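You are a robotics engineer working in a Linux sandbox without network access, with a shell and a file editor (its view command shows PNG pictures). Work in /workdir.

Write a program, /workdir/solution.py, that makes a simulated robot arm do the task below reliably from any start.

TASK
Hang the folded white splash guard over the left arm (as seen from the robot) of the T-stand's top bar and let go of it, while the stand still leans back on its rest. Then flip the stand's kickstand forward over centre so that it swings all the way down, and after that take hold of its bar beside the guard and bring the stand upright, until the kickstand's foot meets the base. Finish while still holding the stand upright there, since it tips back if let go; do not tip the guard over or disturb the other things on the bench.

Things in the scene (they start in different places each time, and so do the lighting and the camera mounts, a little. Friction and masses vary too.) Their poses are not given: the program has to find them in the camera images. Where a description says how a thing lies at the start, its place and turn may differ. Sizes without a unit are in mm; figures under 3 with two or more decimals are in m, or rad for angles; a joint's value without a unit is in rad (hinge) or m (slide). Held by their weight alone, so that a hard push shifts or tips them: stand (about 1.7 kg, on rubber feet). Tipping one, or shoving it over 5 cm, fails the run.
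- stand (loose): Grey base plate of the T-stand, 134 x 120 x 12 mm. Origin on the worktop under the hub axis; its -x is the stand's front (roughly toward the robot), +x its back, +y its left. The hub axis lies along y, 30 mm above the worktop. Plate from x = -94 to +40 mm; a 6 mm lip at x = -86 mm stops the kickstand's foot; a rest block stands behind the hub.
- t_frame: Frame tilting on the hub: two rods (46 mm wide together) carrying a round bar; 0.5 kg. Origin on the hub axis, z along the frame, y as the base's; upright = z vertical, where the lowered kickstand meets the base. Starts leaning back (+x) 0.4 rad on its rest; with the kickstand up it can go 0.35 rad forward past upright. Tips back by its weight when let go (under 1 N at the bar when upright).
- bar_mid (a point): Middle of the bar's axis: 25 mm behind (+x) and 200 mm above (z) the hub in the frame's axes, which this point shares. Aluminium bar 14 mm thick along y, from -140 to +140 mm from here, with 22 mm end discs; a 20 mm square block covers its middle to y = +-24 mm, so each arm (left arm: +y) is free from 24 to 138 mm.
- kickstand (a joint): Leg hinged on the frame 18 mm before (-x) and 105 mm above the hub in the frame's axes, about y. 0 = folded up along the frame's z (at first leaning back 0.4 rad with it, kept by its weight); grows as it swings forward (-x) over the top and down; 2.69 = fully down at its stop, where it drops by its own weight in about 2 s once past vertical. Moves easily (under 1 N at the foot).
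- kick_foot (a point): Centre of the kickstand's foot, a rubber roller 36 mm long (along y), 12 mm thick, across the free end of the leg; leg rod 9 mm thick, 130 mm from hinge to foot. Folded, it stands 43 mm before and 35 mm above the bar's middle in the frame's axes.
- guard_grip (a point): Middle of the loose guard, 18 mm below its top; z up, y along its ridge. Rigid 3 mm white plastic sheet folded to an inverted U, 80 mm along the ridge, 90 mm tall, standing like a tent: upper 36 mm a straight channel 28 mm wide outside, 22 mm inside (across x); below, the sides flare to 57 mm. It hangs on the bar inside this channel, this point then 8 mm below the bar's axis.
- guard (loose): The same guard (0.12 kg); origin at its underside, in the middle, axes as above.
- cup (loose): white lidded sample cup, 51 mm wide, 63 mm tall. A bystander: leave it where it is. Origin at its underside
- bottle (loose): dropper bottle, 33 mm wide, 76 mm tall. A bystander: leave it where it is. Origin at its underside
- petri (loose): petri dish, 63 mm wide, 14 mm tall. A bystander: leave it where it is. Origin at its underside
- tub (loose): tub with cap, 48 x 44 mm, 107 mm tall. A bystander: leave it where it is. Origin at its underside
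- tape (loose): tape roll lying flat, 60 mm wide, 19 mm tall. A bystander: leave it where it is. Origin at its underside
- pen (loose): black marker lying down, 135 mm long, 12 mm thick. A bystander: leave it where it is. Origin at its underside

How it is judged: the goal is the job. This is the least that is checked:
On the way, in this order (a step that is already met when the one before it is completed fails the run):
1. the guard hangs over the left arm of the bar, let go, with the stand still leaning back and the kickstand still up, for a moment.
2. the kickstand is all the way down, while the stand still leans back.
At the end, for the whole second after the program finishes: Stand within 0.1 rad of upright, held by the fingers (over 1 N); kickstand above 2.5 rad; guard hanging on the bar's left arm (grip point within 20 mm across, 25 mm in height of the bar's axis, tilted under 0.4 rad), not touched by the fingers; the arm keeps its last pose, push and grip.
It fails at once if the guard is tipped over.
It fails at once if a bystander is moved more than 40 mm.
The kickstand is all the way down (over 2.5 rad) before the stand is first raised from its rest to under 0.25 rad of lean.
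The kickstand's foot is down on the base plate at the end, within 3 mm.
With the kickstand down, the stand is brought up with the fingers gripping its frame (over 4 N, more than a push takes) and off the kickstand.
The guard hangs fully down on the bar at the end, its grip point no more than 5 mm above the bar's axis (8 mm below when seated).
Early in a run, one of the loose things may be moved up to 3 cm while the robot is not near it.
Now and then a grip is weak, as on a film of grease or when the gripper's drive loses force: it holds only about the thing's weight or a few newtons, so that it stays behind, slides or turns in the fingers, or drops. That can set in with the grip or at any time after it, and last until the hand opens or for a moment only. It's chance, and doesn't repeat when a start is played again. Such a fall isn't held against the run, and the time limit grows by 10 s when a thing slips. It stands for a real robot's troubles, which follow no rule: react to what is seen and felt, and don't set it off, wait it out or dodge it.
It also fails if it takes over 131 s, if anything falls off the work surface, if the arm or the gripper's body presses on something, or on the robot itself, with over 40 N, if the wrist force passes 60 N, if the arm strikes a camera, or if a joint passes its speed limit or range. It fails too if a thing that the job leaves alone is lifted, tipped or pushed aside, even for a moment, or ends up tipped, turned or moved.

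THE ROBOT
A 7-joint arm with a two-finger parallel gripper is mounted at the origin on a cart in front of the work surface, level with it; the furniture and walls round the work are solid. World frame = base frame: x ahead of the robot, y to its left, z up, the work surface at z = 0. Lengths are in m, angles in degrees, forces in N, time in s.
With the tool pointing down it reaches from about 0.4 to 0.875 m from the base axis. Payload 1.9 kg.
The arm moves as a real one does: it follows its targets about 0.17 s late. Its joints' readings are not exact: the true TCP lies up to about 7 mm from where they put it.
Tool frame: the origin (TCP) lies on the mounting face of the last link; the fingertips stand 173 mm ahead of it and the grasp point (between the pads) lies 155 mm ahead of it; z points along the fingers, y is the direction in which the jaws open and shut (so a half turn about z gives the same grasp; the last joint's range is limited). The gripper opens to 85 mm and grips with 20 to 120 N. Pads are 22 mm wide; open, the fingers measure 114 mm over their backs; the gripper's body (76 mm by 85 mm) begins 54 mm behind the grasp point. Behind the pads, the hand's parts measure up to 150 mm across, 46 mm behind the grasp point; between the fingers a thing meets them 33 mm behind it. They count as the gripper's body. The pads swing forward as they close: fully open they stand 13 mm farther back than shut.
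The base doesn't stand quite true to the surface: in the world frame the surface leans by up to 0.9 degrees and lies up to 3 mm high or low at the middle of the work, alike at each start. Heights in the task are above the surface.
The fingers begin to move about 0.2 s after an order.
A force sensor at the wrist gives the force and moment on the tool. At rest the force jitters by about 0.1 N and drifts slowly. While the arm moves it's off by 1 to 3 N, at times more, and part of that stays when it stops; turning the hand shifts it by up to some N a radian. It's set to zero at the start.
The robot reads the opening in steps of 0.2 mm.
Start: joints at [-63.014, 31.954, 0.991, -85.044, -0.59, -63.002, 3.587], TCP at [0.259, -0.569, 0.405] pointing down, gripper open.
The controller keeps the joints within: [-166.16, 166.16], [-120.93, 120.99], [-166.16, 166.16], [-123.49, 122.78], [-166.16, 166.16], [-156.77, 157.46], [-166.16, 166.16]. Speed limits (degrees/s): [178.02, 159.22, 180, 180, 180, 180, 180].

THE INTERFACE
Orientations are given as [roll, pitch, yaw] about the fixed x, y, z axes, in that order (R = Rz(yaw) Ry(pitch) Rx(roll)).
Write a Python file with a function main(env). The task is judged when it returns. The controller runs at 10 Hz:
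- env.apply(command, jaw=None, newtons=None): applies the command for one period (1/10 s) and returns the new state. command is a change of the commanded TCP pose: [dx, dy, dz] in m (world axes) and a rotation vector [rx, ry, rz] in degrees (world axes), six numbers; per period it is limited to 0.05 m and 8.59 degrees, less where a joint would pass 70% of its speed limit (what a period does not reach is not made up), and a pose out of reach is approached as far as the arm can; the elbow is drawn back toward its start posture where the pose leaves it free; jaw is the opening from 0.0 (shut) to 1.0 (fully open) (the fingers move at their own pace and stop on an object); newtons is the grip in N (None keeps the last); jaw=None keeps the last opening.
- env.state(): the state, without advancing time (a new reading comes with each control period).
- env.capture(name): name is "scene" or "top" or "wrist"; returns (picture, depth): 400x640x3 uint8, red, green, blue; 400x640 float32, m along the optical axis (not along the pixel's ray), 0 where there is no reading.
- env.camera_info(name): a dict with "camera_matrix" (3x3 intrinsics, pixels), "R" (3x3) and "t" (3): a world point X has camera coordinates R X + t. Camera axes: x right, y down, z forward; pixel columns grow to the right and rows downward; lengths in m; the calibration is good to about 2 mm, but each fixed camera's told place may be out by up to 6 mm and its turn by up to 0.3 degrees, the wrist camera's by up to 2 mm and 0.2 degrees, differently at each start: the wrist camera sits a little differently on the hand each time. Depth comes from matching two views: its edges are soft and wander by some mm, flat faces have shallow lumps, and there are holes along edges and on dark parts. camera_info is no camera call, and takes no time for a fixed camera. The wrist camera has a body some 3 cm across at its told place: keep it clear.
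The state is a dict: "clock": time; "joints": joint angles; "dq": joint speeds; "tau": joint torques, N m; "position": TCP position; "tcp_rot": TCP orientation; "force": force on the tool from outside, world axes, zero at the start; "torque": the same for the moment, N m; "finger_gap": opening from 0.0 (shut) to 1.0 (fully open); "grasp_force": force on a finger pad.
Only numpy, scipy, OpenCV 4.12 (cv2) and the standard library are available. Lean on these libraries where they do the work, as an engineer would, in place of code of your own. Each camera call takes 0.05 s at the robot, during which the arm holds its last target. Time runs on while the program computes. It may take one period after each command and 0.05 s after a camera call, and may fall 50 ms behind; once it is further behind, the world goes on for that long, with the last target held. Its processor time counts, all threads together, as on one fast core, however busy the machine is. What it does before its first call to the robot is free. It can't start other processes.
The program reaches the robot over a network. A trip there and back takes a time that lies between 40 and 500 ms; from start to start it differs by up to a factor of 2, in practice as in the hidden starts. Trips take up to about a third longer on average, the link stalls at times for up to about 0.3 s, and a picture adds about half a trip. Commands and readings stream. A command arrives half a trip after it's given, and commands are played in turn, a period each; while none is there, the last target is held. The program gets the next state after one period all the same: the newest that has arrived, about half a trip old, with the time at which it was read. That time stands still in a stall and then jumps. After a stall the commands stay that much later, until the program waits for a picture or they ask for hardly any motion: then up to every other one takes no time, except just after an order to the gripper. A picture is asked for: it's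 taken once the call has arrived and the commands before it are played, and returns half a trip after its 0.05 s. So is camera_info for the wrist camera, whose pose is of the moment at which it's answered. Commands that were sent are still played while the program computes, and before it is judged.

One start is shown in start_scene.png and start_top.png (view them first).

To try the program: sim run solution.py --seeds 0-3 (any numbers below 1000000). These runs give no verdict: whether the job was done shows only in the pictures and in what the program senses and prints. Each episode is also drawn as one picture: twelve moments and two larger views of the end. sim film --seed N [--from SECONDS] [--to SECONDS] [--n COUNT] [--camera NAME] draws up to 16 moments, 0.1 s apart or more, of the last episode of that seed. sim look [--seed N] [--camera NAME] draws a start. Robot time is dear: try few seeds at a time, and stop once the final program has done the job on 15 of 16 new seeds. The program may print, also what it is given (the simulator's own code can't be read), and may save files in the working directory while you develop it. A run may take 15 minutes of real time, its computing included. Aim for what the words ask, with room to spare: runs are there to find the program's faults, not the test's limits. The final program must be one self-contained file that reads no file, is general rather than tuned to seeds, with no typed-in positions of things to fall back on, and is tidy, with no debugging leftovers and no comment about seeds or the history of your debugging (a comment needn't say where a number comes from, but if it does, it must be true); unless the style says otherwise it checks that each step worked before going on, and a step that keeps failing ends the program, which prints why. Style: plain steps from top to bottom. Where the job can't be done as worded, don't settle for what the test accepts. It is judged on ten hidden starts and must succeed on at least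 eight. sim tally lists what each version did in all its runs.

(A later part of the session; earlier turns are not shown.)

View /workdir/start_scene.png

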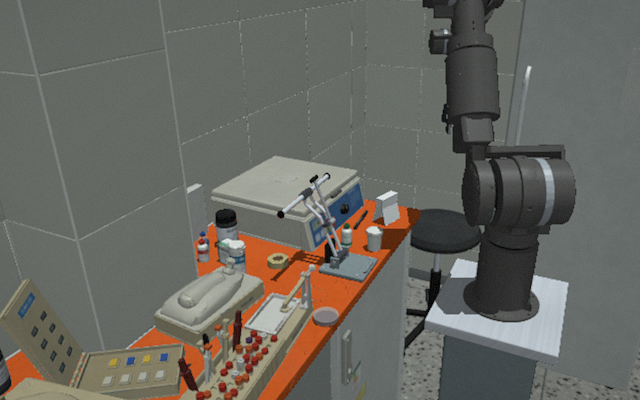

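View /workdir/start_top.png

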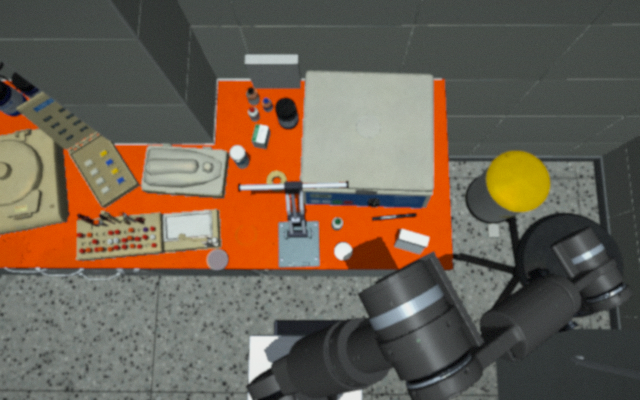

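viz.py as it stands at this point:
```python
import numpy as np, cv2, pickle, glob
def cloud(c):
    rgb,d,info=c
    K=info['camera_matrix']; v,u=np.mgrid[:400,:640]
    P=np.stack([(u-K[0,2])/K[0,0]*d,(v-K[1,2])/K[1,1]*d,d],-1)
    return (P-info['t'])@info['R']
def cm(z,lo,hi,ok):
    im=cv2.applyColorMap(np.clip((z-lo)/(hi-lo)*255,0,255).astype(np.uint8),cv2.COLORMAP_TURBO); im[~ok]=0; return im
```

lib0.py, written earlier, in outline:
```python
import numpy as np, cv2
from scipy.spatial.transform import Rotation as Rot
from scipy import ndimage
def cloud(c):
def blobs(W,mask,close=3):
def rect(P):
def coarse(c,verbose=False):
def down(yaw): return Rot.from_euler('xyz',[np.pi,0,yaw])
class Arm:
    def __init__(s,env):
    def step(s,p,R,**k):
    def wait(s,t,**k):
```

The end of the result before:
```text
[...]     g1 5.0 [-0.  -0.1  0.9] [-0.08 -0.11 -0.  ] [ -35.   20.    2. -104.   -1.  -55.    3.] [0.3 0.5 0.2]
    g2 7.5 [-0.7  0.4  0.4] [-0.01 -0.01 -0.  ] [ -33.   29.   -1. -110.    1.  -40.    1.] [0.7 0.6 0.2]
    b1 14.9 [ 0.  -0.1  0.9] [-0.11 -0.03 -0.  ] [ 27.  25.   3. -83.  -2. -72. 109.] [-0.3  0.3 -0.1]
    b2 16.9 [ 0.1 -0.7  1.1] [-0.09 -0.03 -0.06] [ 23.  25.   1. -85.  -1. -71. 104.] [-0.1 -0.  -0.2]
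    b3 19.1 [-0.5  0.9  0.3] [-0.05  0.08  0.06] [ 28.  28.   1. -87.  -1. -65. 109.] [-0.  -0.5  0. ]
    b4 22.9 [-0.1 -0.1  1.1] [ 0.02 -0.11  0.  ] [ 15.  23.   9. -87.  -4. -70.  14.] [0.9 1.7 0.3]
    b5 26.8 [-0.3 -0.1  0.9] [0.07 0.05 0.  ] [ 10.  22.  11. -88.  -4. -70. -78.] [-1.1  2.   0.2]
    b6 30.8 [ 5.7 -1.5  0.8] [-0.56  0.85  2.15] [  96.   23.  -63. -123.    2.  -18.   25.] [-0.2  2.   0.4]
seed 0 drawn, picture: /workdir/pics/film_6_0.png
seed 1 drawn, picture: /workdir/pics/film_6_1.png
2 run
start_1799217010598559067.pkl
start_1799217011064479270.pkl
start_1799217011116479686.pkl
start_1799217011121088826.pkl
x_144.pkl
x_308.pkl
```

```bash
cd /workdir; python3 -c "
from viz import *
o=pickle.load(open('d/x_144.pkl','rb'))
t=[np.hstack([o[n][0][0][...,::-1],cm(cloud(o[n][0])[...,2],-.02,.28,o[n][0][1]>0)]) for n in ('g1','g2','b1','b2','b3','b4','b5','b6')]
cv2.imwrite('a.png',np.vstack(t[:4]));cv2.imwrite('b.png',np.vstack(t[4:]))"
```

View /workdir/a.png

View /workdir/b.png

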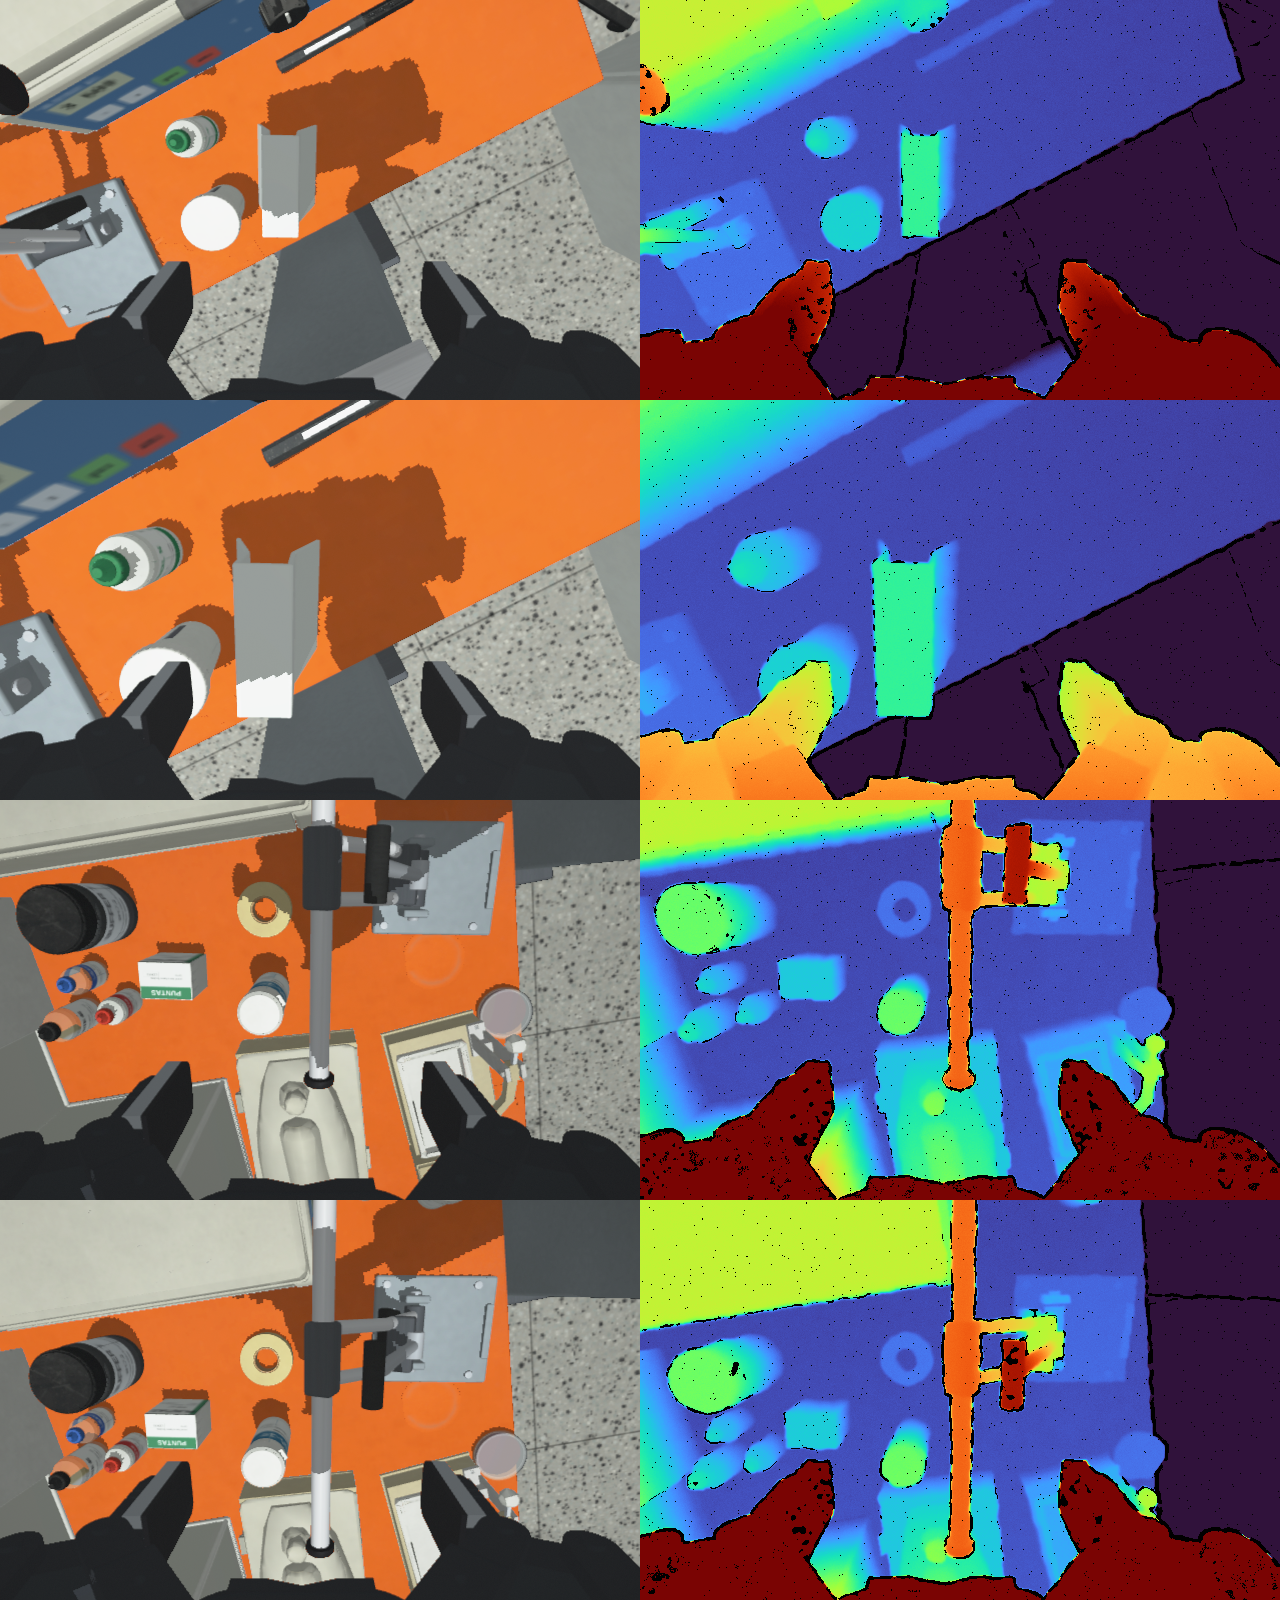

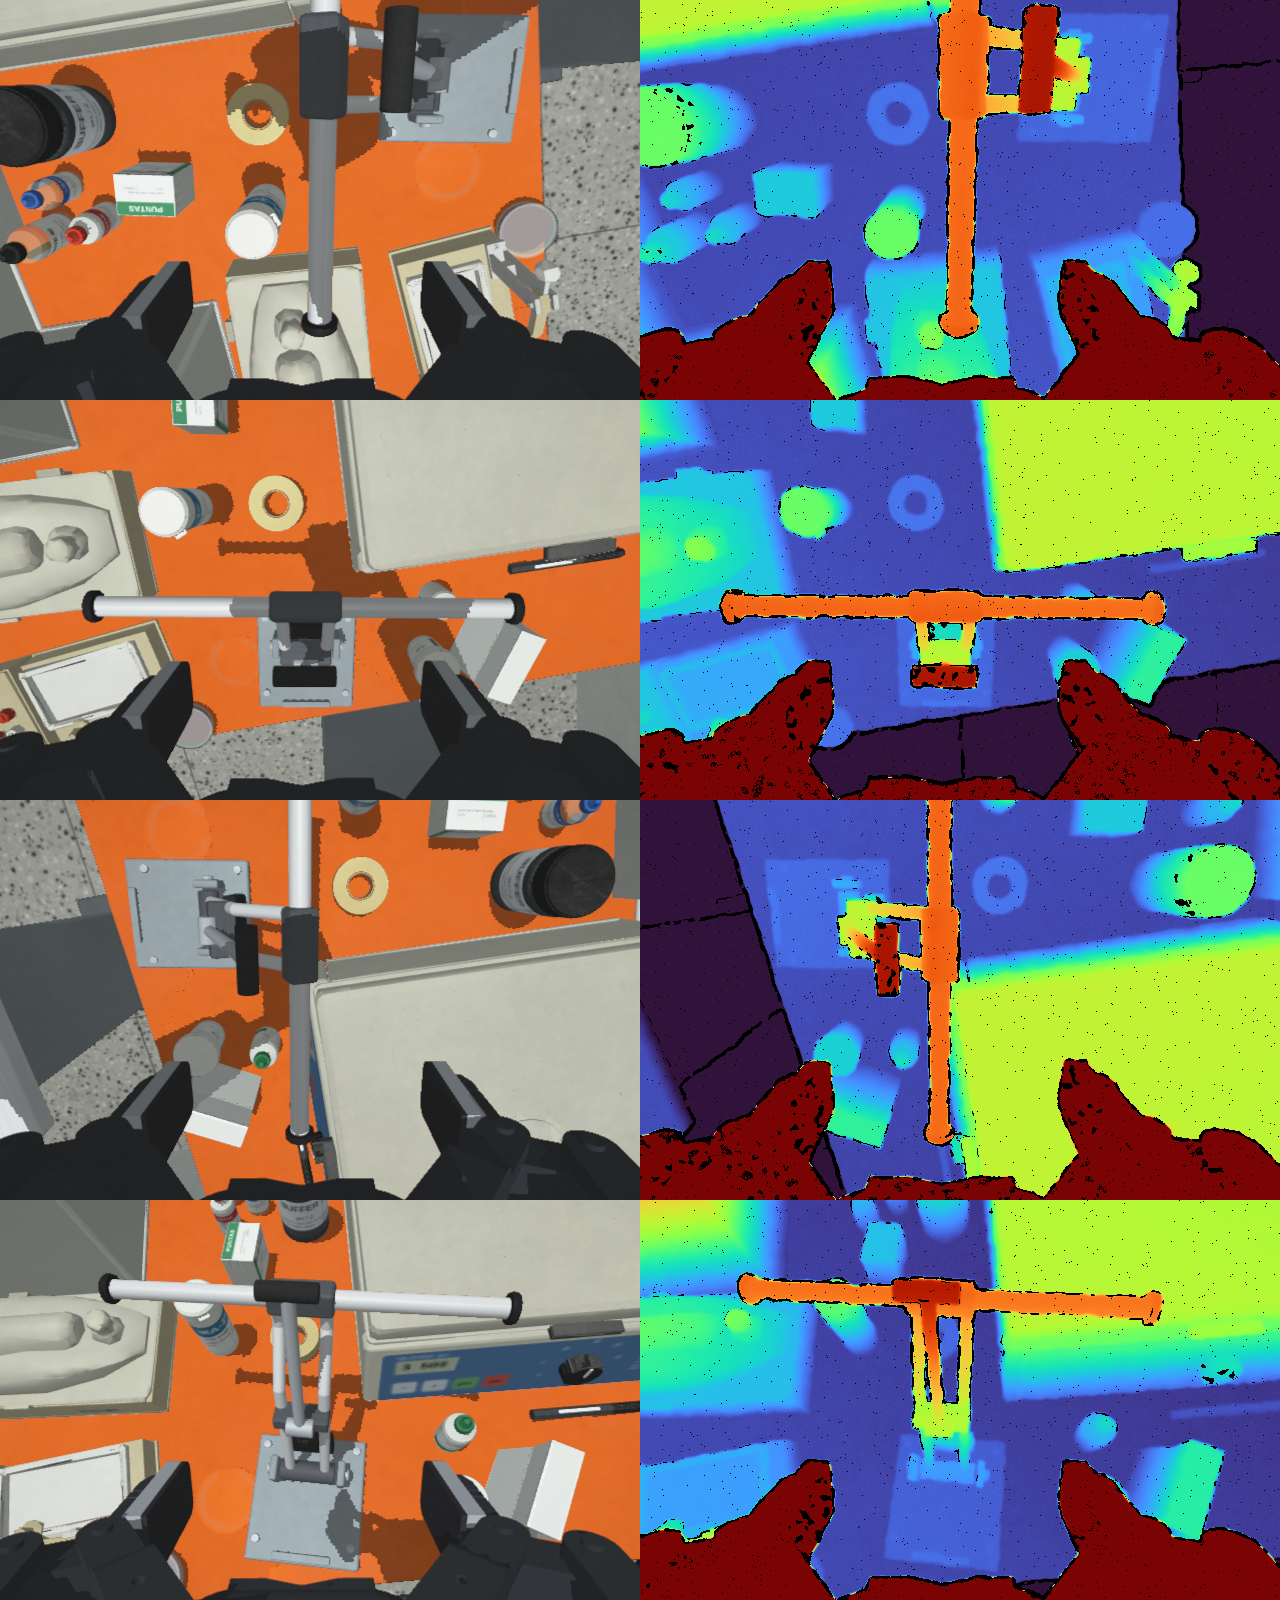

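```bash
cd /workdir; cat > an.py <<'E'
from viz import *
from lib0 import *
from scipy.optimize import least_squares
L=[]
for f in ('d/x_144.pkl','d/x_308.pkl'): L+=pickle.load(open(f,'rb'))['log'][::5]
Q=np.radians([l[2]['joints'] for l in L]);P=np.array([l[2]['position'] for l in L])
def fk(q,p):
    R=Rot.from_euler('z',q[:,0]);x=np.array([0,0,p[0]])
    R=R*Rot.from_euler('y',q[:,1])*Rot.from_euler('z',q[:,2]);x=x+R.apply([p[4],0,p[1]])
    R=R*Rot.from_euler('y',-q[:,3]);x=x+R.apply([p[5],0,p[2]])
    R=R*Rot.from_euler('z',q[:,4])*Rot.from_euler('y',-q[:,5]);return x+R.apply([0,0,p[3]])
r=least_squares(lambda p:(fk(Q,p)-P).ravel(),[.3,.5,.4,.1,0,0]);print(r.x.round(4),abs(r.fun).max())
p=r.x
for z in (.075,.1,.15,.25):
    q=np.zeros((1,7));q[0,3]=np.radians(-123.4);pp=p.copy();pp[3]=0;d=np.linalg.norm(fk(q,pp)[0]-[0,0,p[0]])
    print(z,np.sqrt(d*d-(z+.155+p[3]-p[0])**2))
o=pickle.load(open('d/x_144.pkl','rb'))
im=np.zeros((800,1600,3),np.uint8)
for n in('top',):
    c=o[n][0];W=cloud(c)[c[1]>0];W=W[(W[:,2]>.3)&(W[:,0]>.45)]
    for w in W: cv2.circle(im,(int(400-w[1]*700),int(800-w[0]*700)),1,(255,255,255))
    k=(W[:,0]<.8)&(W[:,1]>0);print('wall corner',W[k][np.argmin(W[k,1]+W[k,0])], W[k].min(0))
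yaw=1.3953-np.pi/2;Rz=Rot.from_euler('z',yaw)
for n,col in(('b2',(0,0,255)),('b4',(0,255,0)),('b5',(255,100,0)),('b6',(255,255,255)),('b3',(0,255,255))):
    c=o[n][0];W=Rz.inv().apply(cloud(c)[c[1]>0]-[.564,.0688,0]);W=W[(abs(W[:,1])<.03)&(W[:,2]<.275)]
    u=(1450+W[:,0]*2800).astype(int);v=(780-W[:,2]*2800).astype(int);k=(u>800)&(u<1600)&(v>0)&(v<800);im[v[k],u[k]]=col
cv2.imwrite('a.png',im)
E
python3 an.py
```

View /workdir/a.png

View /workdir/pics/film_6_1.png

```text
[0.2951 0.5088 0.416  0.0801 0.0111 0.0549] 0.08480485067959209
0.075 0.4027648792713294
0.1 0.4010587830771374
0.15 0.39288082989762424
0.25 0.3554852240762042
wall corner [0.7277593  0.28504513 0.75312385] [0.72403056 0.28159445 0.30001876]
```

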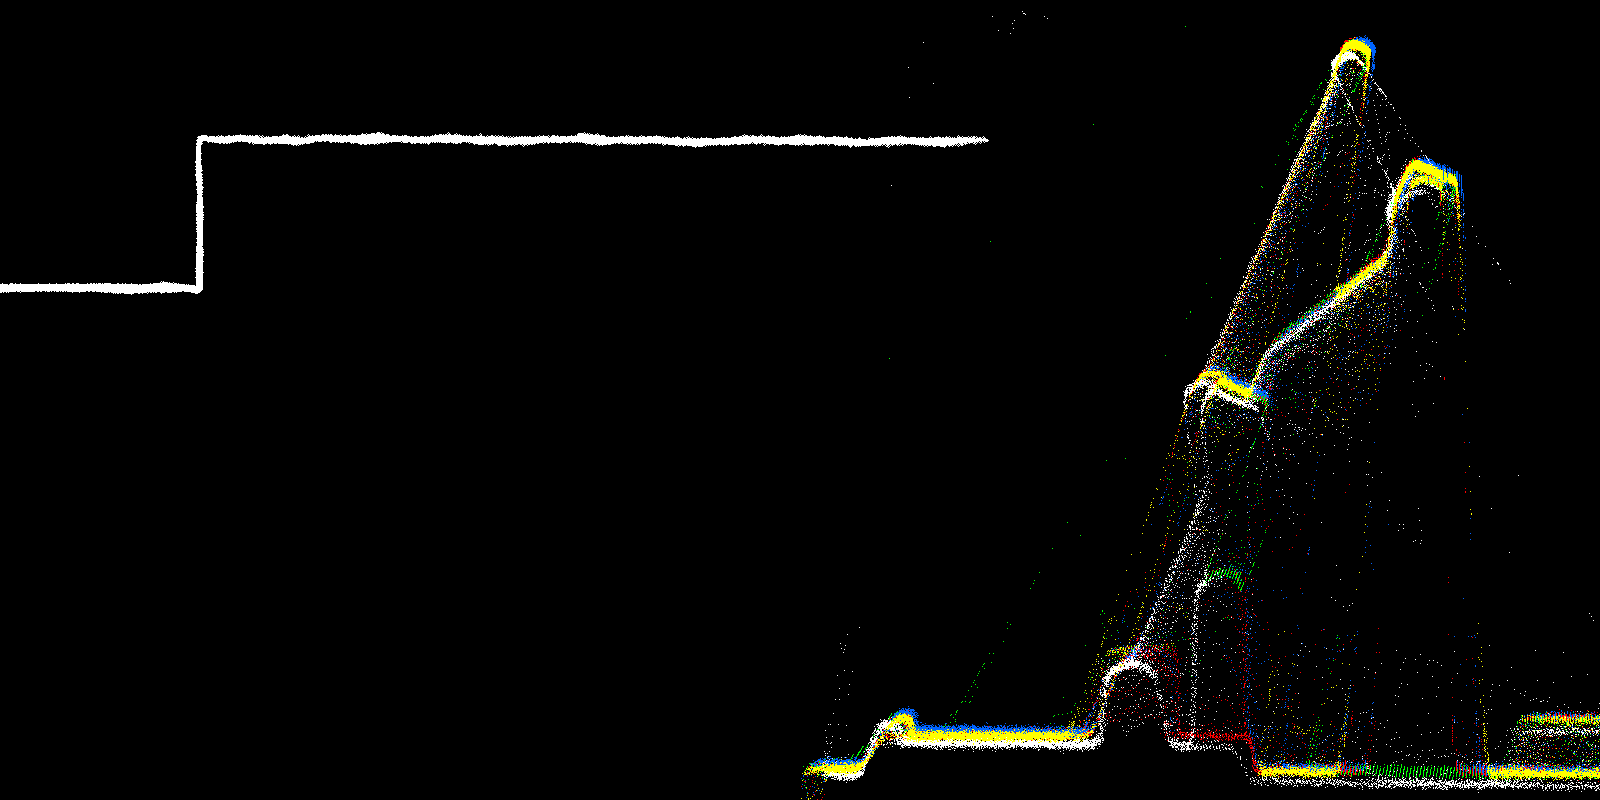

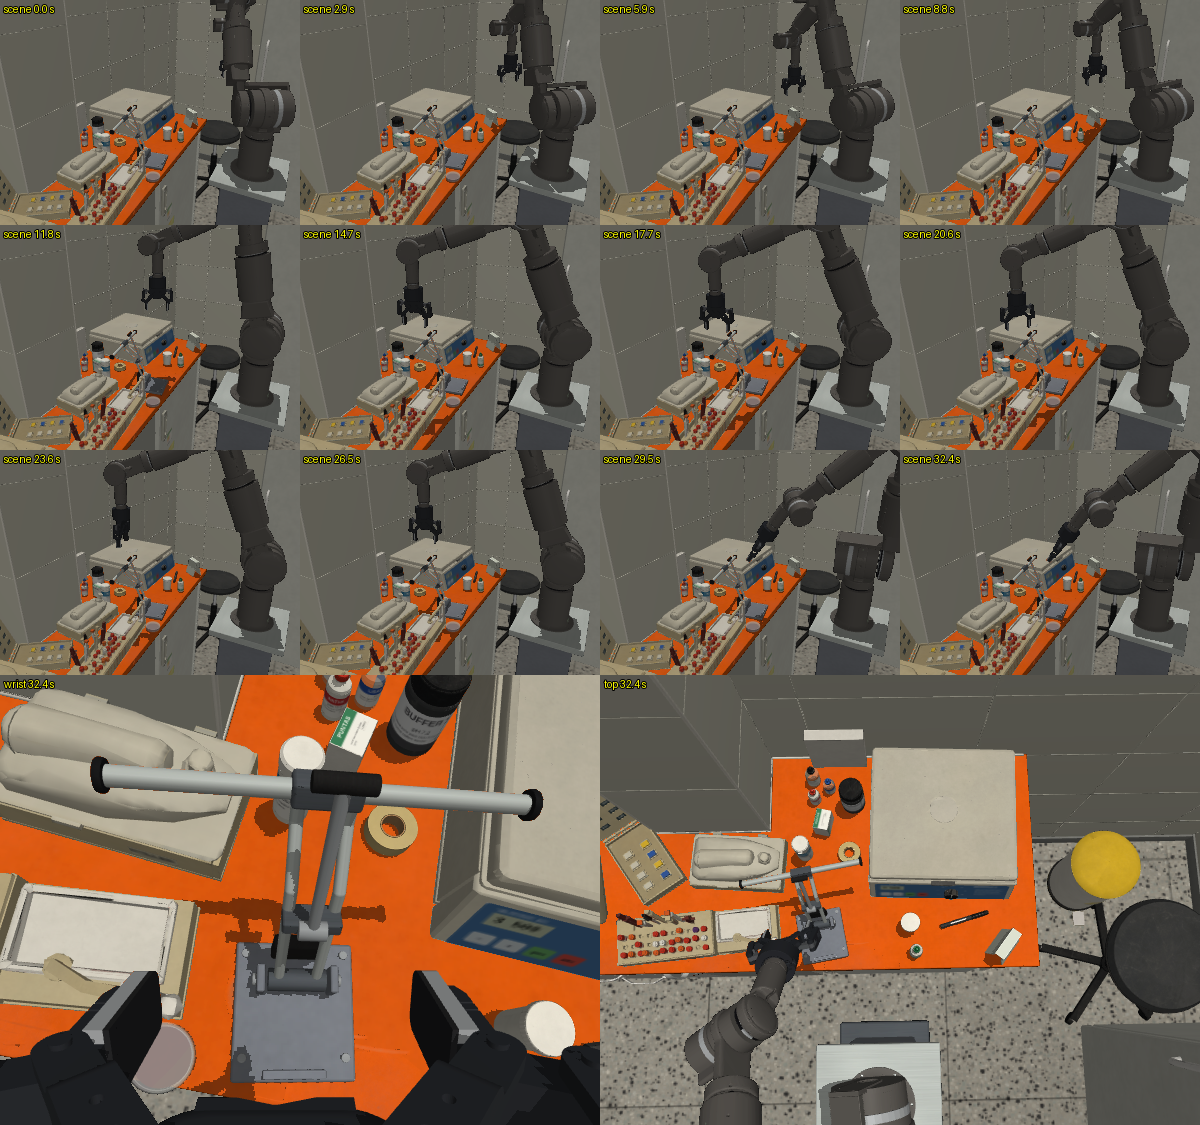

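```bash
cd /workdir; cat > an.py <<'E'
from viz import *
from lib0 import *
import itertools
from scipy.optimize import least_squares
L=[]
for f in ('d/x_144.pkl','d/x_308.pkl'): L+=pickle.load(open(f,'rb'))['log'][::5]
Q=np.radians([l[2]['joints'] for l in L]);P=np.array([l[2]['position'] for l in L])
def fk(q,p):
    R=Rot.from_euler('z',q[:,0]);x=np.array([0,0,p[0]])
    R=R*Rot.from_euler('y',q[:,1])*Rot.from_euler('z',q[:,2]);x=x+R.apply([p[4],p[6],p[1]])
    R=R*Rot.from_euler('y',-q[:,3]);x=x+R.apply([p[5],p[7],p[2]])
    R=R*Rot.from_euler('z',q[:,4])*Rot.from_euler('y',-q[:,5]);return x+R.apply([p[8],p[9],p[3]])
for s in itertools.product((1,-1),repeat=2):
    r=least_squares(lambda p:(fk(Q*[1,1,s[0],1,s[1],1,1],p)-P).ravel(),[.3,.5,.4,.1,0,0,0,0,0,0]);print(s,r.x.round(4),abs(r.fun).max())
for f in ('d/x_144.pkl',):
  for l in pickle.load(open(f,'rb'))['log'][:120:2]: print(round(l[2]['clock'],2),l[0].round(4),l[2]['position'].round(4),l[2]['force'].round(1))
E
python3 an.py
```

```text
(1, 1) [ 0.2903  0.4746  0.4004  0.0657 -0.0164  0.0515 -0.8005  0.8286 -0.0511
 -0.0655] 0.05308612082917982
(1, -1) [ 0.2764  0.4771  0.397   0.0496  0.0065  0.0482 -0.2386  0.1197 -0.0307
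  0.0802] 0.05376289558426725
(-1, 1) [-0.4442  0.472   0.3115 -0.7149  0.054   0.1103  3.074  -2.8676 -0.0908
 -0.2253] 0.37142405462665007
(-1, -1) [-0.6887  0.6579  0.2756 -0.6296 -0.1128  0.0238 -3.6585  3.4761 -0.1688
  0.1795] 0.3612535287590854
0.0 [ 0.2593 -0.5686  0.4038] [ 0.2593 -0.5686  0.4038] [0. 0. 0.]
0.2 [ 0.2593 -0.5686  0.4038] [ 0.2593 -0.5686  0.4038] [-0.1 -0.  -0.1]
0.39 [ 0.2593 -0.5686  0.4038] [ 0.2593 -0.5686  0.4038] [0. 0. 0.]
0.6 [ 0.2593 -0.5686  0.4038] [ 0.2593 -0.5686  0.4038] [-0.  -0.1  0. ]
1.17 [ 0.2597 -0.5677  0.4038] [ 0.2593 -0.5686  0.4038] [ 0.   0.  -0.1]
1.37 [ 0.2622 -0.5605  0.4038] [ 0.2593 -0.5686  0.4038] [-0.   0.1  0. ]
1.57 [ 0.2672 -0.5464  0.4039] [ 0.2593 -0.5686  0.404 ] [-0.5 -0.1 -0.4]
1.77 [ 0.2746 -0.5258  0.4039] [ 0.2623 -0.5603  0.4048] [-0.5  1.2 -1. ]
1.97 [ 0.284  -0.4994  0.404 ] [ 0.2683 -0.5439  0.4052] [ 0.7 -0.7 -0.4]
2.17 [ 0.2951 -0.4682  0.4041] [ 0.2762 -0.5221  0.4051] [-0.9  0.  -0.7]
2.37 [ 0.3075 -0.4332  0.4042] [ 0.2855 -0.4951  0.4052] [-1.1 -0.1 -0.7]
2.57 [ 0.3209 -0.3955  0.4043] [ 0.296  -0.4637  0.4054] [-0.3 -0.3  0.5]
2.77 [ 0.3348 -0.3565  0.4044] [ 0.3078 -0.4287  0.4056] [ 0.6  1.8 -1.6]
2.97 [ 0.3487 -0.3176  0.4045] [ 0.3218 -0.3906  0.4057] [0.1 0.7 0.6]
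3.17 [ 0.3621 -0.2799  0.4046] [ 0.3357 -0.3516  0.4057] [-1.3 -0.1 -1. ]
3.37 [ 0.3745 -0.2449  0.4047] [ 0.3496 -0.3126  0.4058] [-0.9 -1.3 -0.4]
3.57 [ 0.3856 -0.2137  0.4048] [ 0.3628 -0.275   0.4058] [-0.7 -1.4 -0.3]
3.77 [ 0.395  -0.1873  0.4049] [ 0.3749 -0.2407  0.4059] [-0.7 -0.7  0.5]
3.97 [ 0.4023 -0.1667  0.4049] [ 0.3856 -0.2101  0.406 ] [-1.4  0.1 -0.7]
4.17 [ 0.4074 -0.1526  0.405 ] [ 0.3953 -0.1846  0.406 ] [-1.2 -1.4 -0.2]
4.37 [ 0.4099 -0.1454  0.405 ] [ 0.4028 -0.165   0.4058] [-2.1  0.2 -0.8]
4.57 [ 0.4102 -0.1445  0.405 ] [ 0.4083 -0.1506  0.4058] [-0.6  0.3 -0.7]
4.77 [ 0.4102 -0.1445  0.405 ] [ 0.4097 -0.1442  0.406 ] [-1.5 -0.4 -0.1]
4.97 [ 0.4102 -0.1445  0.405 ] [ 0.408  -0.1444  0.4063] [-1.2  0.  -0. ]
5.17 [ 0.4102 -0.1445  0.405 ] [ 0.4085 -0.1444  0.4054] [-1.7 -1.  -0.4]
5.93 [ 0.4102 -0.1445  0.4017] [ 0.4104 -0.1446  0.4059] [-1.1 -0.  -0.2]
6.13 [ 0.4102 -0.1445  0.3775] [ 0.4103 -0.1447  0.4061] [-1.3 -0.1 -0.2]
6.33 [ 0.4102 -0.1445  0.3404] [ 0.4128 -0.1453  0.4014] [-1.9 -0.6  1.5]
6.53 [ 0.4102 -0.1445  0.3079] [ 0.4136 -0.1454  0.3753] [-2.8 -1.2  0.3]
6.73 [ 0.4102 -0.1445  0.295 ] [ 0.4138 -0.1454  0.339 ] [-1.7 -0.8 -0. ]
6.93 [ 0.4102 -0.1445  0.295 ] [ 0.4136 -0.1454  0.3095] [-1.2  0.1  0.3]
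7.13 [ 0.4102 -0.1445  0.295 ] [ 0.4116 -0.1449  0.2972] [-1.6  0.4  0.3]
7.33 [ 0.4102 -0.1445  0.295 ] [ 0.4108 -0.1447  0.2969] [-1.  -0.  -0.2]
8.1 [ 0.4102 -0.1445  0.295 ] [ 0.4092 -0.1443  0.2954] [-0.7  0.4 -0.1]
8.3 [ 0.4102 -0.1445  0.3032] [ 0.4092 -0.1443  0.2954] [-0.6  0.2 -0.2]
8.5 [ 0.4102 -0.1445  0.3264] [ 0.4089 -0.1443  0.2957] [-0.6  0.2 -0.2]
8.7 [ 0.4102 -0.1445  0.3606] [ 0.4099 -0.1444  0.3052] [-1.4 -0.9 -0.1]
8.89 [ 0.4102 -0.1445  0.3999] [ 0.4102 -0.1442  0.3302] [-1.7 -1.2 -0.5]
9.09 [ 0.4102 -0.1445  0.4375] [ 0.4103 -0.1435  0.3643] [-2.2 -1.3  0.5]
9.3 [ 0.4102 -0.1445  0.4669] [ 0.4103 -0.1432  0.4048] [-1.6 -0.6 -1. ]
9.45 [ 0.4102 -0.1445  0.4829] [ 0.4103 -0.1431  0.4327] [-0.9  0.   1.1]
9.7 [ 0.4109 -0.1434  0.485 ] [ 0.4102 -0.1431  0.4689] [-0.8  0.4 -0.2]
9.9 [ 0.4157 -0.135   0.485 ] [ 0.4103 -0.144   0.4826] [-1.9  0.1  0.1]
10.1 [ 0.4251 -0.1187  0.485 ] [ 0.4113 -0.1425  0.4855] [-0.8  0.   0.1]
10.3 [ 0.4385 -0.0953  0.485 ] [ 0.4153 -0.1345  0.4873] [-1.  -0.6  0.4]
10.5 [ 0.4552 -0.0663  0.485 ] [ 0.4232 -0.12    0.4888] [-0.9 -0.8  1. ]
10.7 [ 0.4741 -0.0334  0.485 ] [ 0.4368 -0.0971  0.4888] [ 0.5 -1.1  1.8]
10.9 [0.4942 0.0016 0.485 ] [ 0.4537 -0.0684  0.4889] [ 0.6 -1.2 -0.7]
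11.1 [0.5143 0.0365 0.485 ] [ 0.4728 -0.0358  0.4891] [-0.4 -1.6 -1. ]
11.3 [0.5332 0.0694 0.485 ] [ 0.4931 -0.0013  0.4892] [-1.3 -1.3  0.7]
11.5 [0.5498 0.0984 0.485 ] [0.5134 0.0331 0.4894] [ 0.1 -0.7 -3.2]
11.7 [0.5633 0.1218 0.485 ] [0.5325 0.0656 0.4896] [-0.3 -1.2  0.7]
11.9 [0.5727 0.1381 0.485 ] [0.5493 0.0945 0.4896] [ 1.4 -0.9 -0.3]
12.1 [0.5775 0.1465 0.485 ] [0.5627 0.1175 0.4897] [ 0.8 -0.1 -0.8]
12.3 [0.5781 0.1476 0.485 ] [0.5721 0.1329 0.4897] [ 0.5  0.2 -0.5]
12.5 [0.5781 0.1476 0.485 ] [0.5768 0.1429 0.4885] [ 0.9  0.8 -0.3]
12.7 [0.5781 0.1476 0.485 ] [0.5777 0.1473 0.4868] [ 0.7 -0.8 -0.2]
12.9 [0.5781 0.1476 0.485 ] [0.5775 0.15   0.4864] [ 0.7 -0.5 -0.2]
13.67 [0.5768 0.1404 0.485 ] [0.5788 0.1481 0.486 ] [ 0.7 -0.7 -0.1]
13.87 [0.5707 0.1056 0.485 ] [0.579  0.1478 0.486 ] [ 0.3 -0.3  0.1]
```

```bash
cd /workdir; cat > an.py <<'E'
from viz import *
from lib0 import *
L=[]
for f in ('d/x_144.pkl','d/x_308.pkl'): L+=pickle.load(open(f,'rb'))['log'][:170]
Q=np.radians([l[2]['joints'] for l in L]);P=np.array([l[2]['position'] for l in L])
w=np.hypot(P[:,0],P[:,1])+1j*P[:,2]
f=lambda q2,q4:np.c_[np.ones(len(q2)),np.exp(-1j*q2),np.exp(-1j*(q2-q4))]
A=f(Q[:,1],Q[:,3]);c=np.linalg.lstsq(A,w,rcond=None)[0];print(c,abs(A@c-w).max())
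q2=np.radians(np.arange(0,50,4.));print((f(q2,np.radians(-123.4))@c-.155j).round(3))
E
python3 an.py
```

```text
[-0.00074578+0.15446305j  0.00084912+0.51515567j  0.0058163 +0.3991506j ] 0.016842975895227763
[0.33 +0.29j  0.35 +0.266j 0.367+0.241j 0.383+0.215j 0.397+0.188j
 0.41 +0.159j 0.42 +0.13j  0.428+0.101j 0.434+0.071j 0.438+0.04j
 0.439+0.009j 0.439-0.021j 0.437-0.052j]
```

```bash
cd /workdir; cat > an.py <<'E'
from viz import *
from lib0 import *
import itertools
L=[]
for f in ('d/x_144.pkl','d/x_308.pkl'): L+=pickle.load(open(f,'rb'))['log'][::3]
Q=np.radians([l[2]['joints'] for l in L]);P=np.array([l[2]['position'] for l in L]);T=Rot.from_euler('xyz',[l[2]['tcp_rot'] for l in L],degrees=True)
def chain(Q,s):
    R=Rot.identity(len(Q));out=[R]
    for i,a in enumerate('zyzyzyz'): R=R*Rot.from_euler(a,Q[:,i]*s[i]);out.append(R)
    return out
best=[]
for s in itertools.product((1,-1),repeat=7):
    E=chain(Q,s)[-1].inv()*T;best.append(((E*E[0].inv()).magnitude().max(),s))
print(sorted(best)[:3]);s=min(best)[1]
des=lambda Q:np.concatenate([R.as_matrix() for R in chain(Q,s)],2).reshape(-1,24)
A=des(Q);c=np.linalg.lstsq(A,P.ravel(),rcond=1e-6)[0];print(c.reshape(-1,3).round(4),abs(A@c-P.ravel()).max())
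q=np.zeros((12,7));q[:,1]=np.radians(np.arange(0,48,4.));q[:,3]=np.radians(-123.4);q[:,5]=q[:,1]-q[:,3]-np.pi
print(((des(q)@c).reshape(-1,3)-[0,0,.155]).round(3))
E
python3 an.py
```

```text
[(np.float64(1.1403289137581264e-15), (1, 1, 1, -1, 1, -1, 1)), (np.float64(1.1039395321525631), (1, 1, 1, -1, -1, -1, 1)), (np.float64(1.1740928290380432), (1, -1, 1, 1, 1, 1, 1))]
[[-0.     -0.      0.1507]
 [ 0.      0.045   0.1507]
 [-0.      0.045   0.2549]
 [ 0.     -0.0349  0.2549]
 [ 0.     -0.0349  0.1978]
 [-0.     -0.027   0.1978]
 [-0.     -0.027   0.0745]
 [-0.     -0.      0.0745]] 1.1102230246251565e-15
[[ 0.33  -0.034  0.289]
 [ 0.35  -0.034  0.266]
 [ 0.368 -0.034  0.241]
 [ 0.384 -0.034  0.214]
 [ 0.398 -0.034  0.187]
 [ 0.41  -0.034  0.159]
 [ 0.421 -0.034  0.13 ]
 [ 0.429 -0.034  0.1  ]
 [ 0.435 -0.034  0.07 ]
 [ 0.439 -0.034  0.039]
 [ 0.441 -0.034  0.009]
 [ 0.44  -0.034 -0.022]]
```

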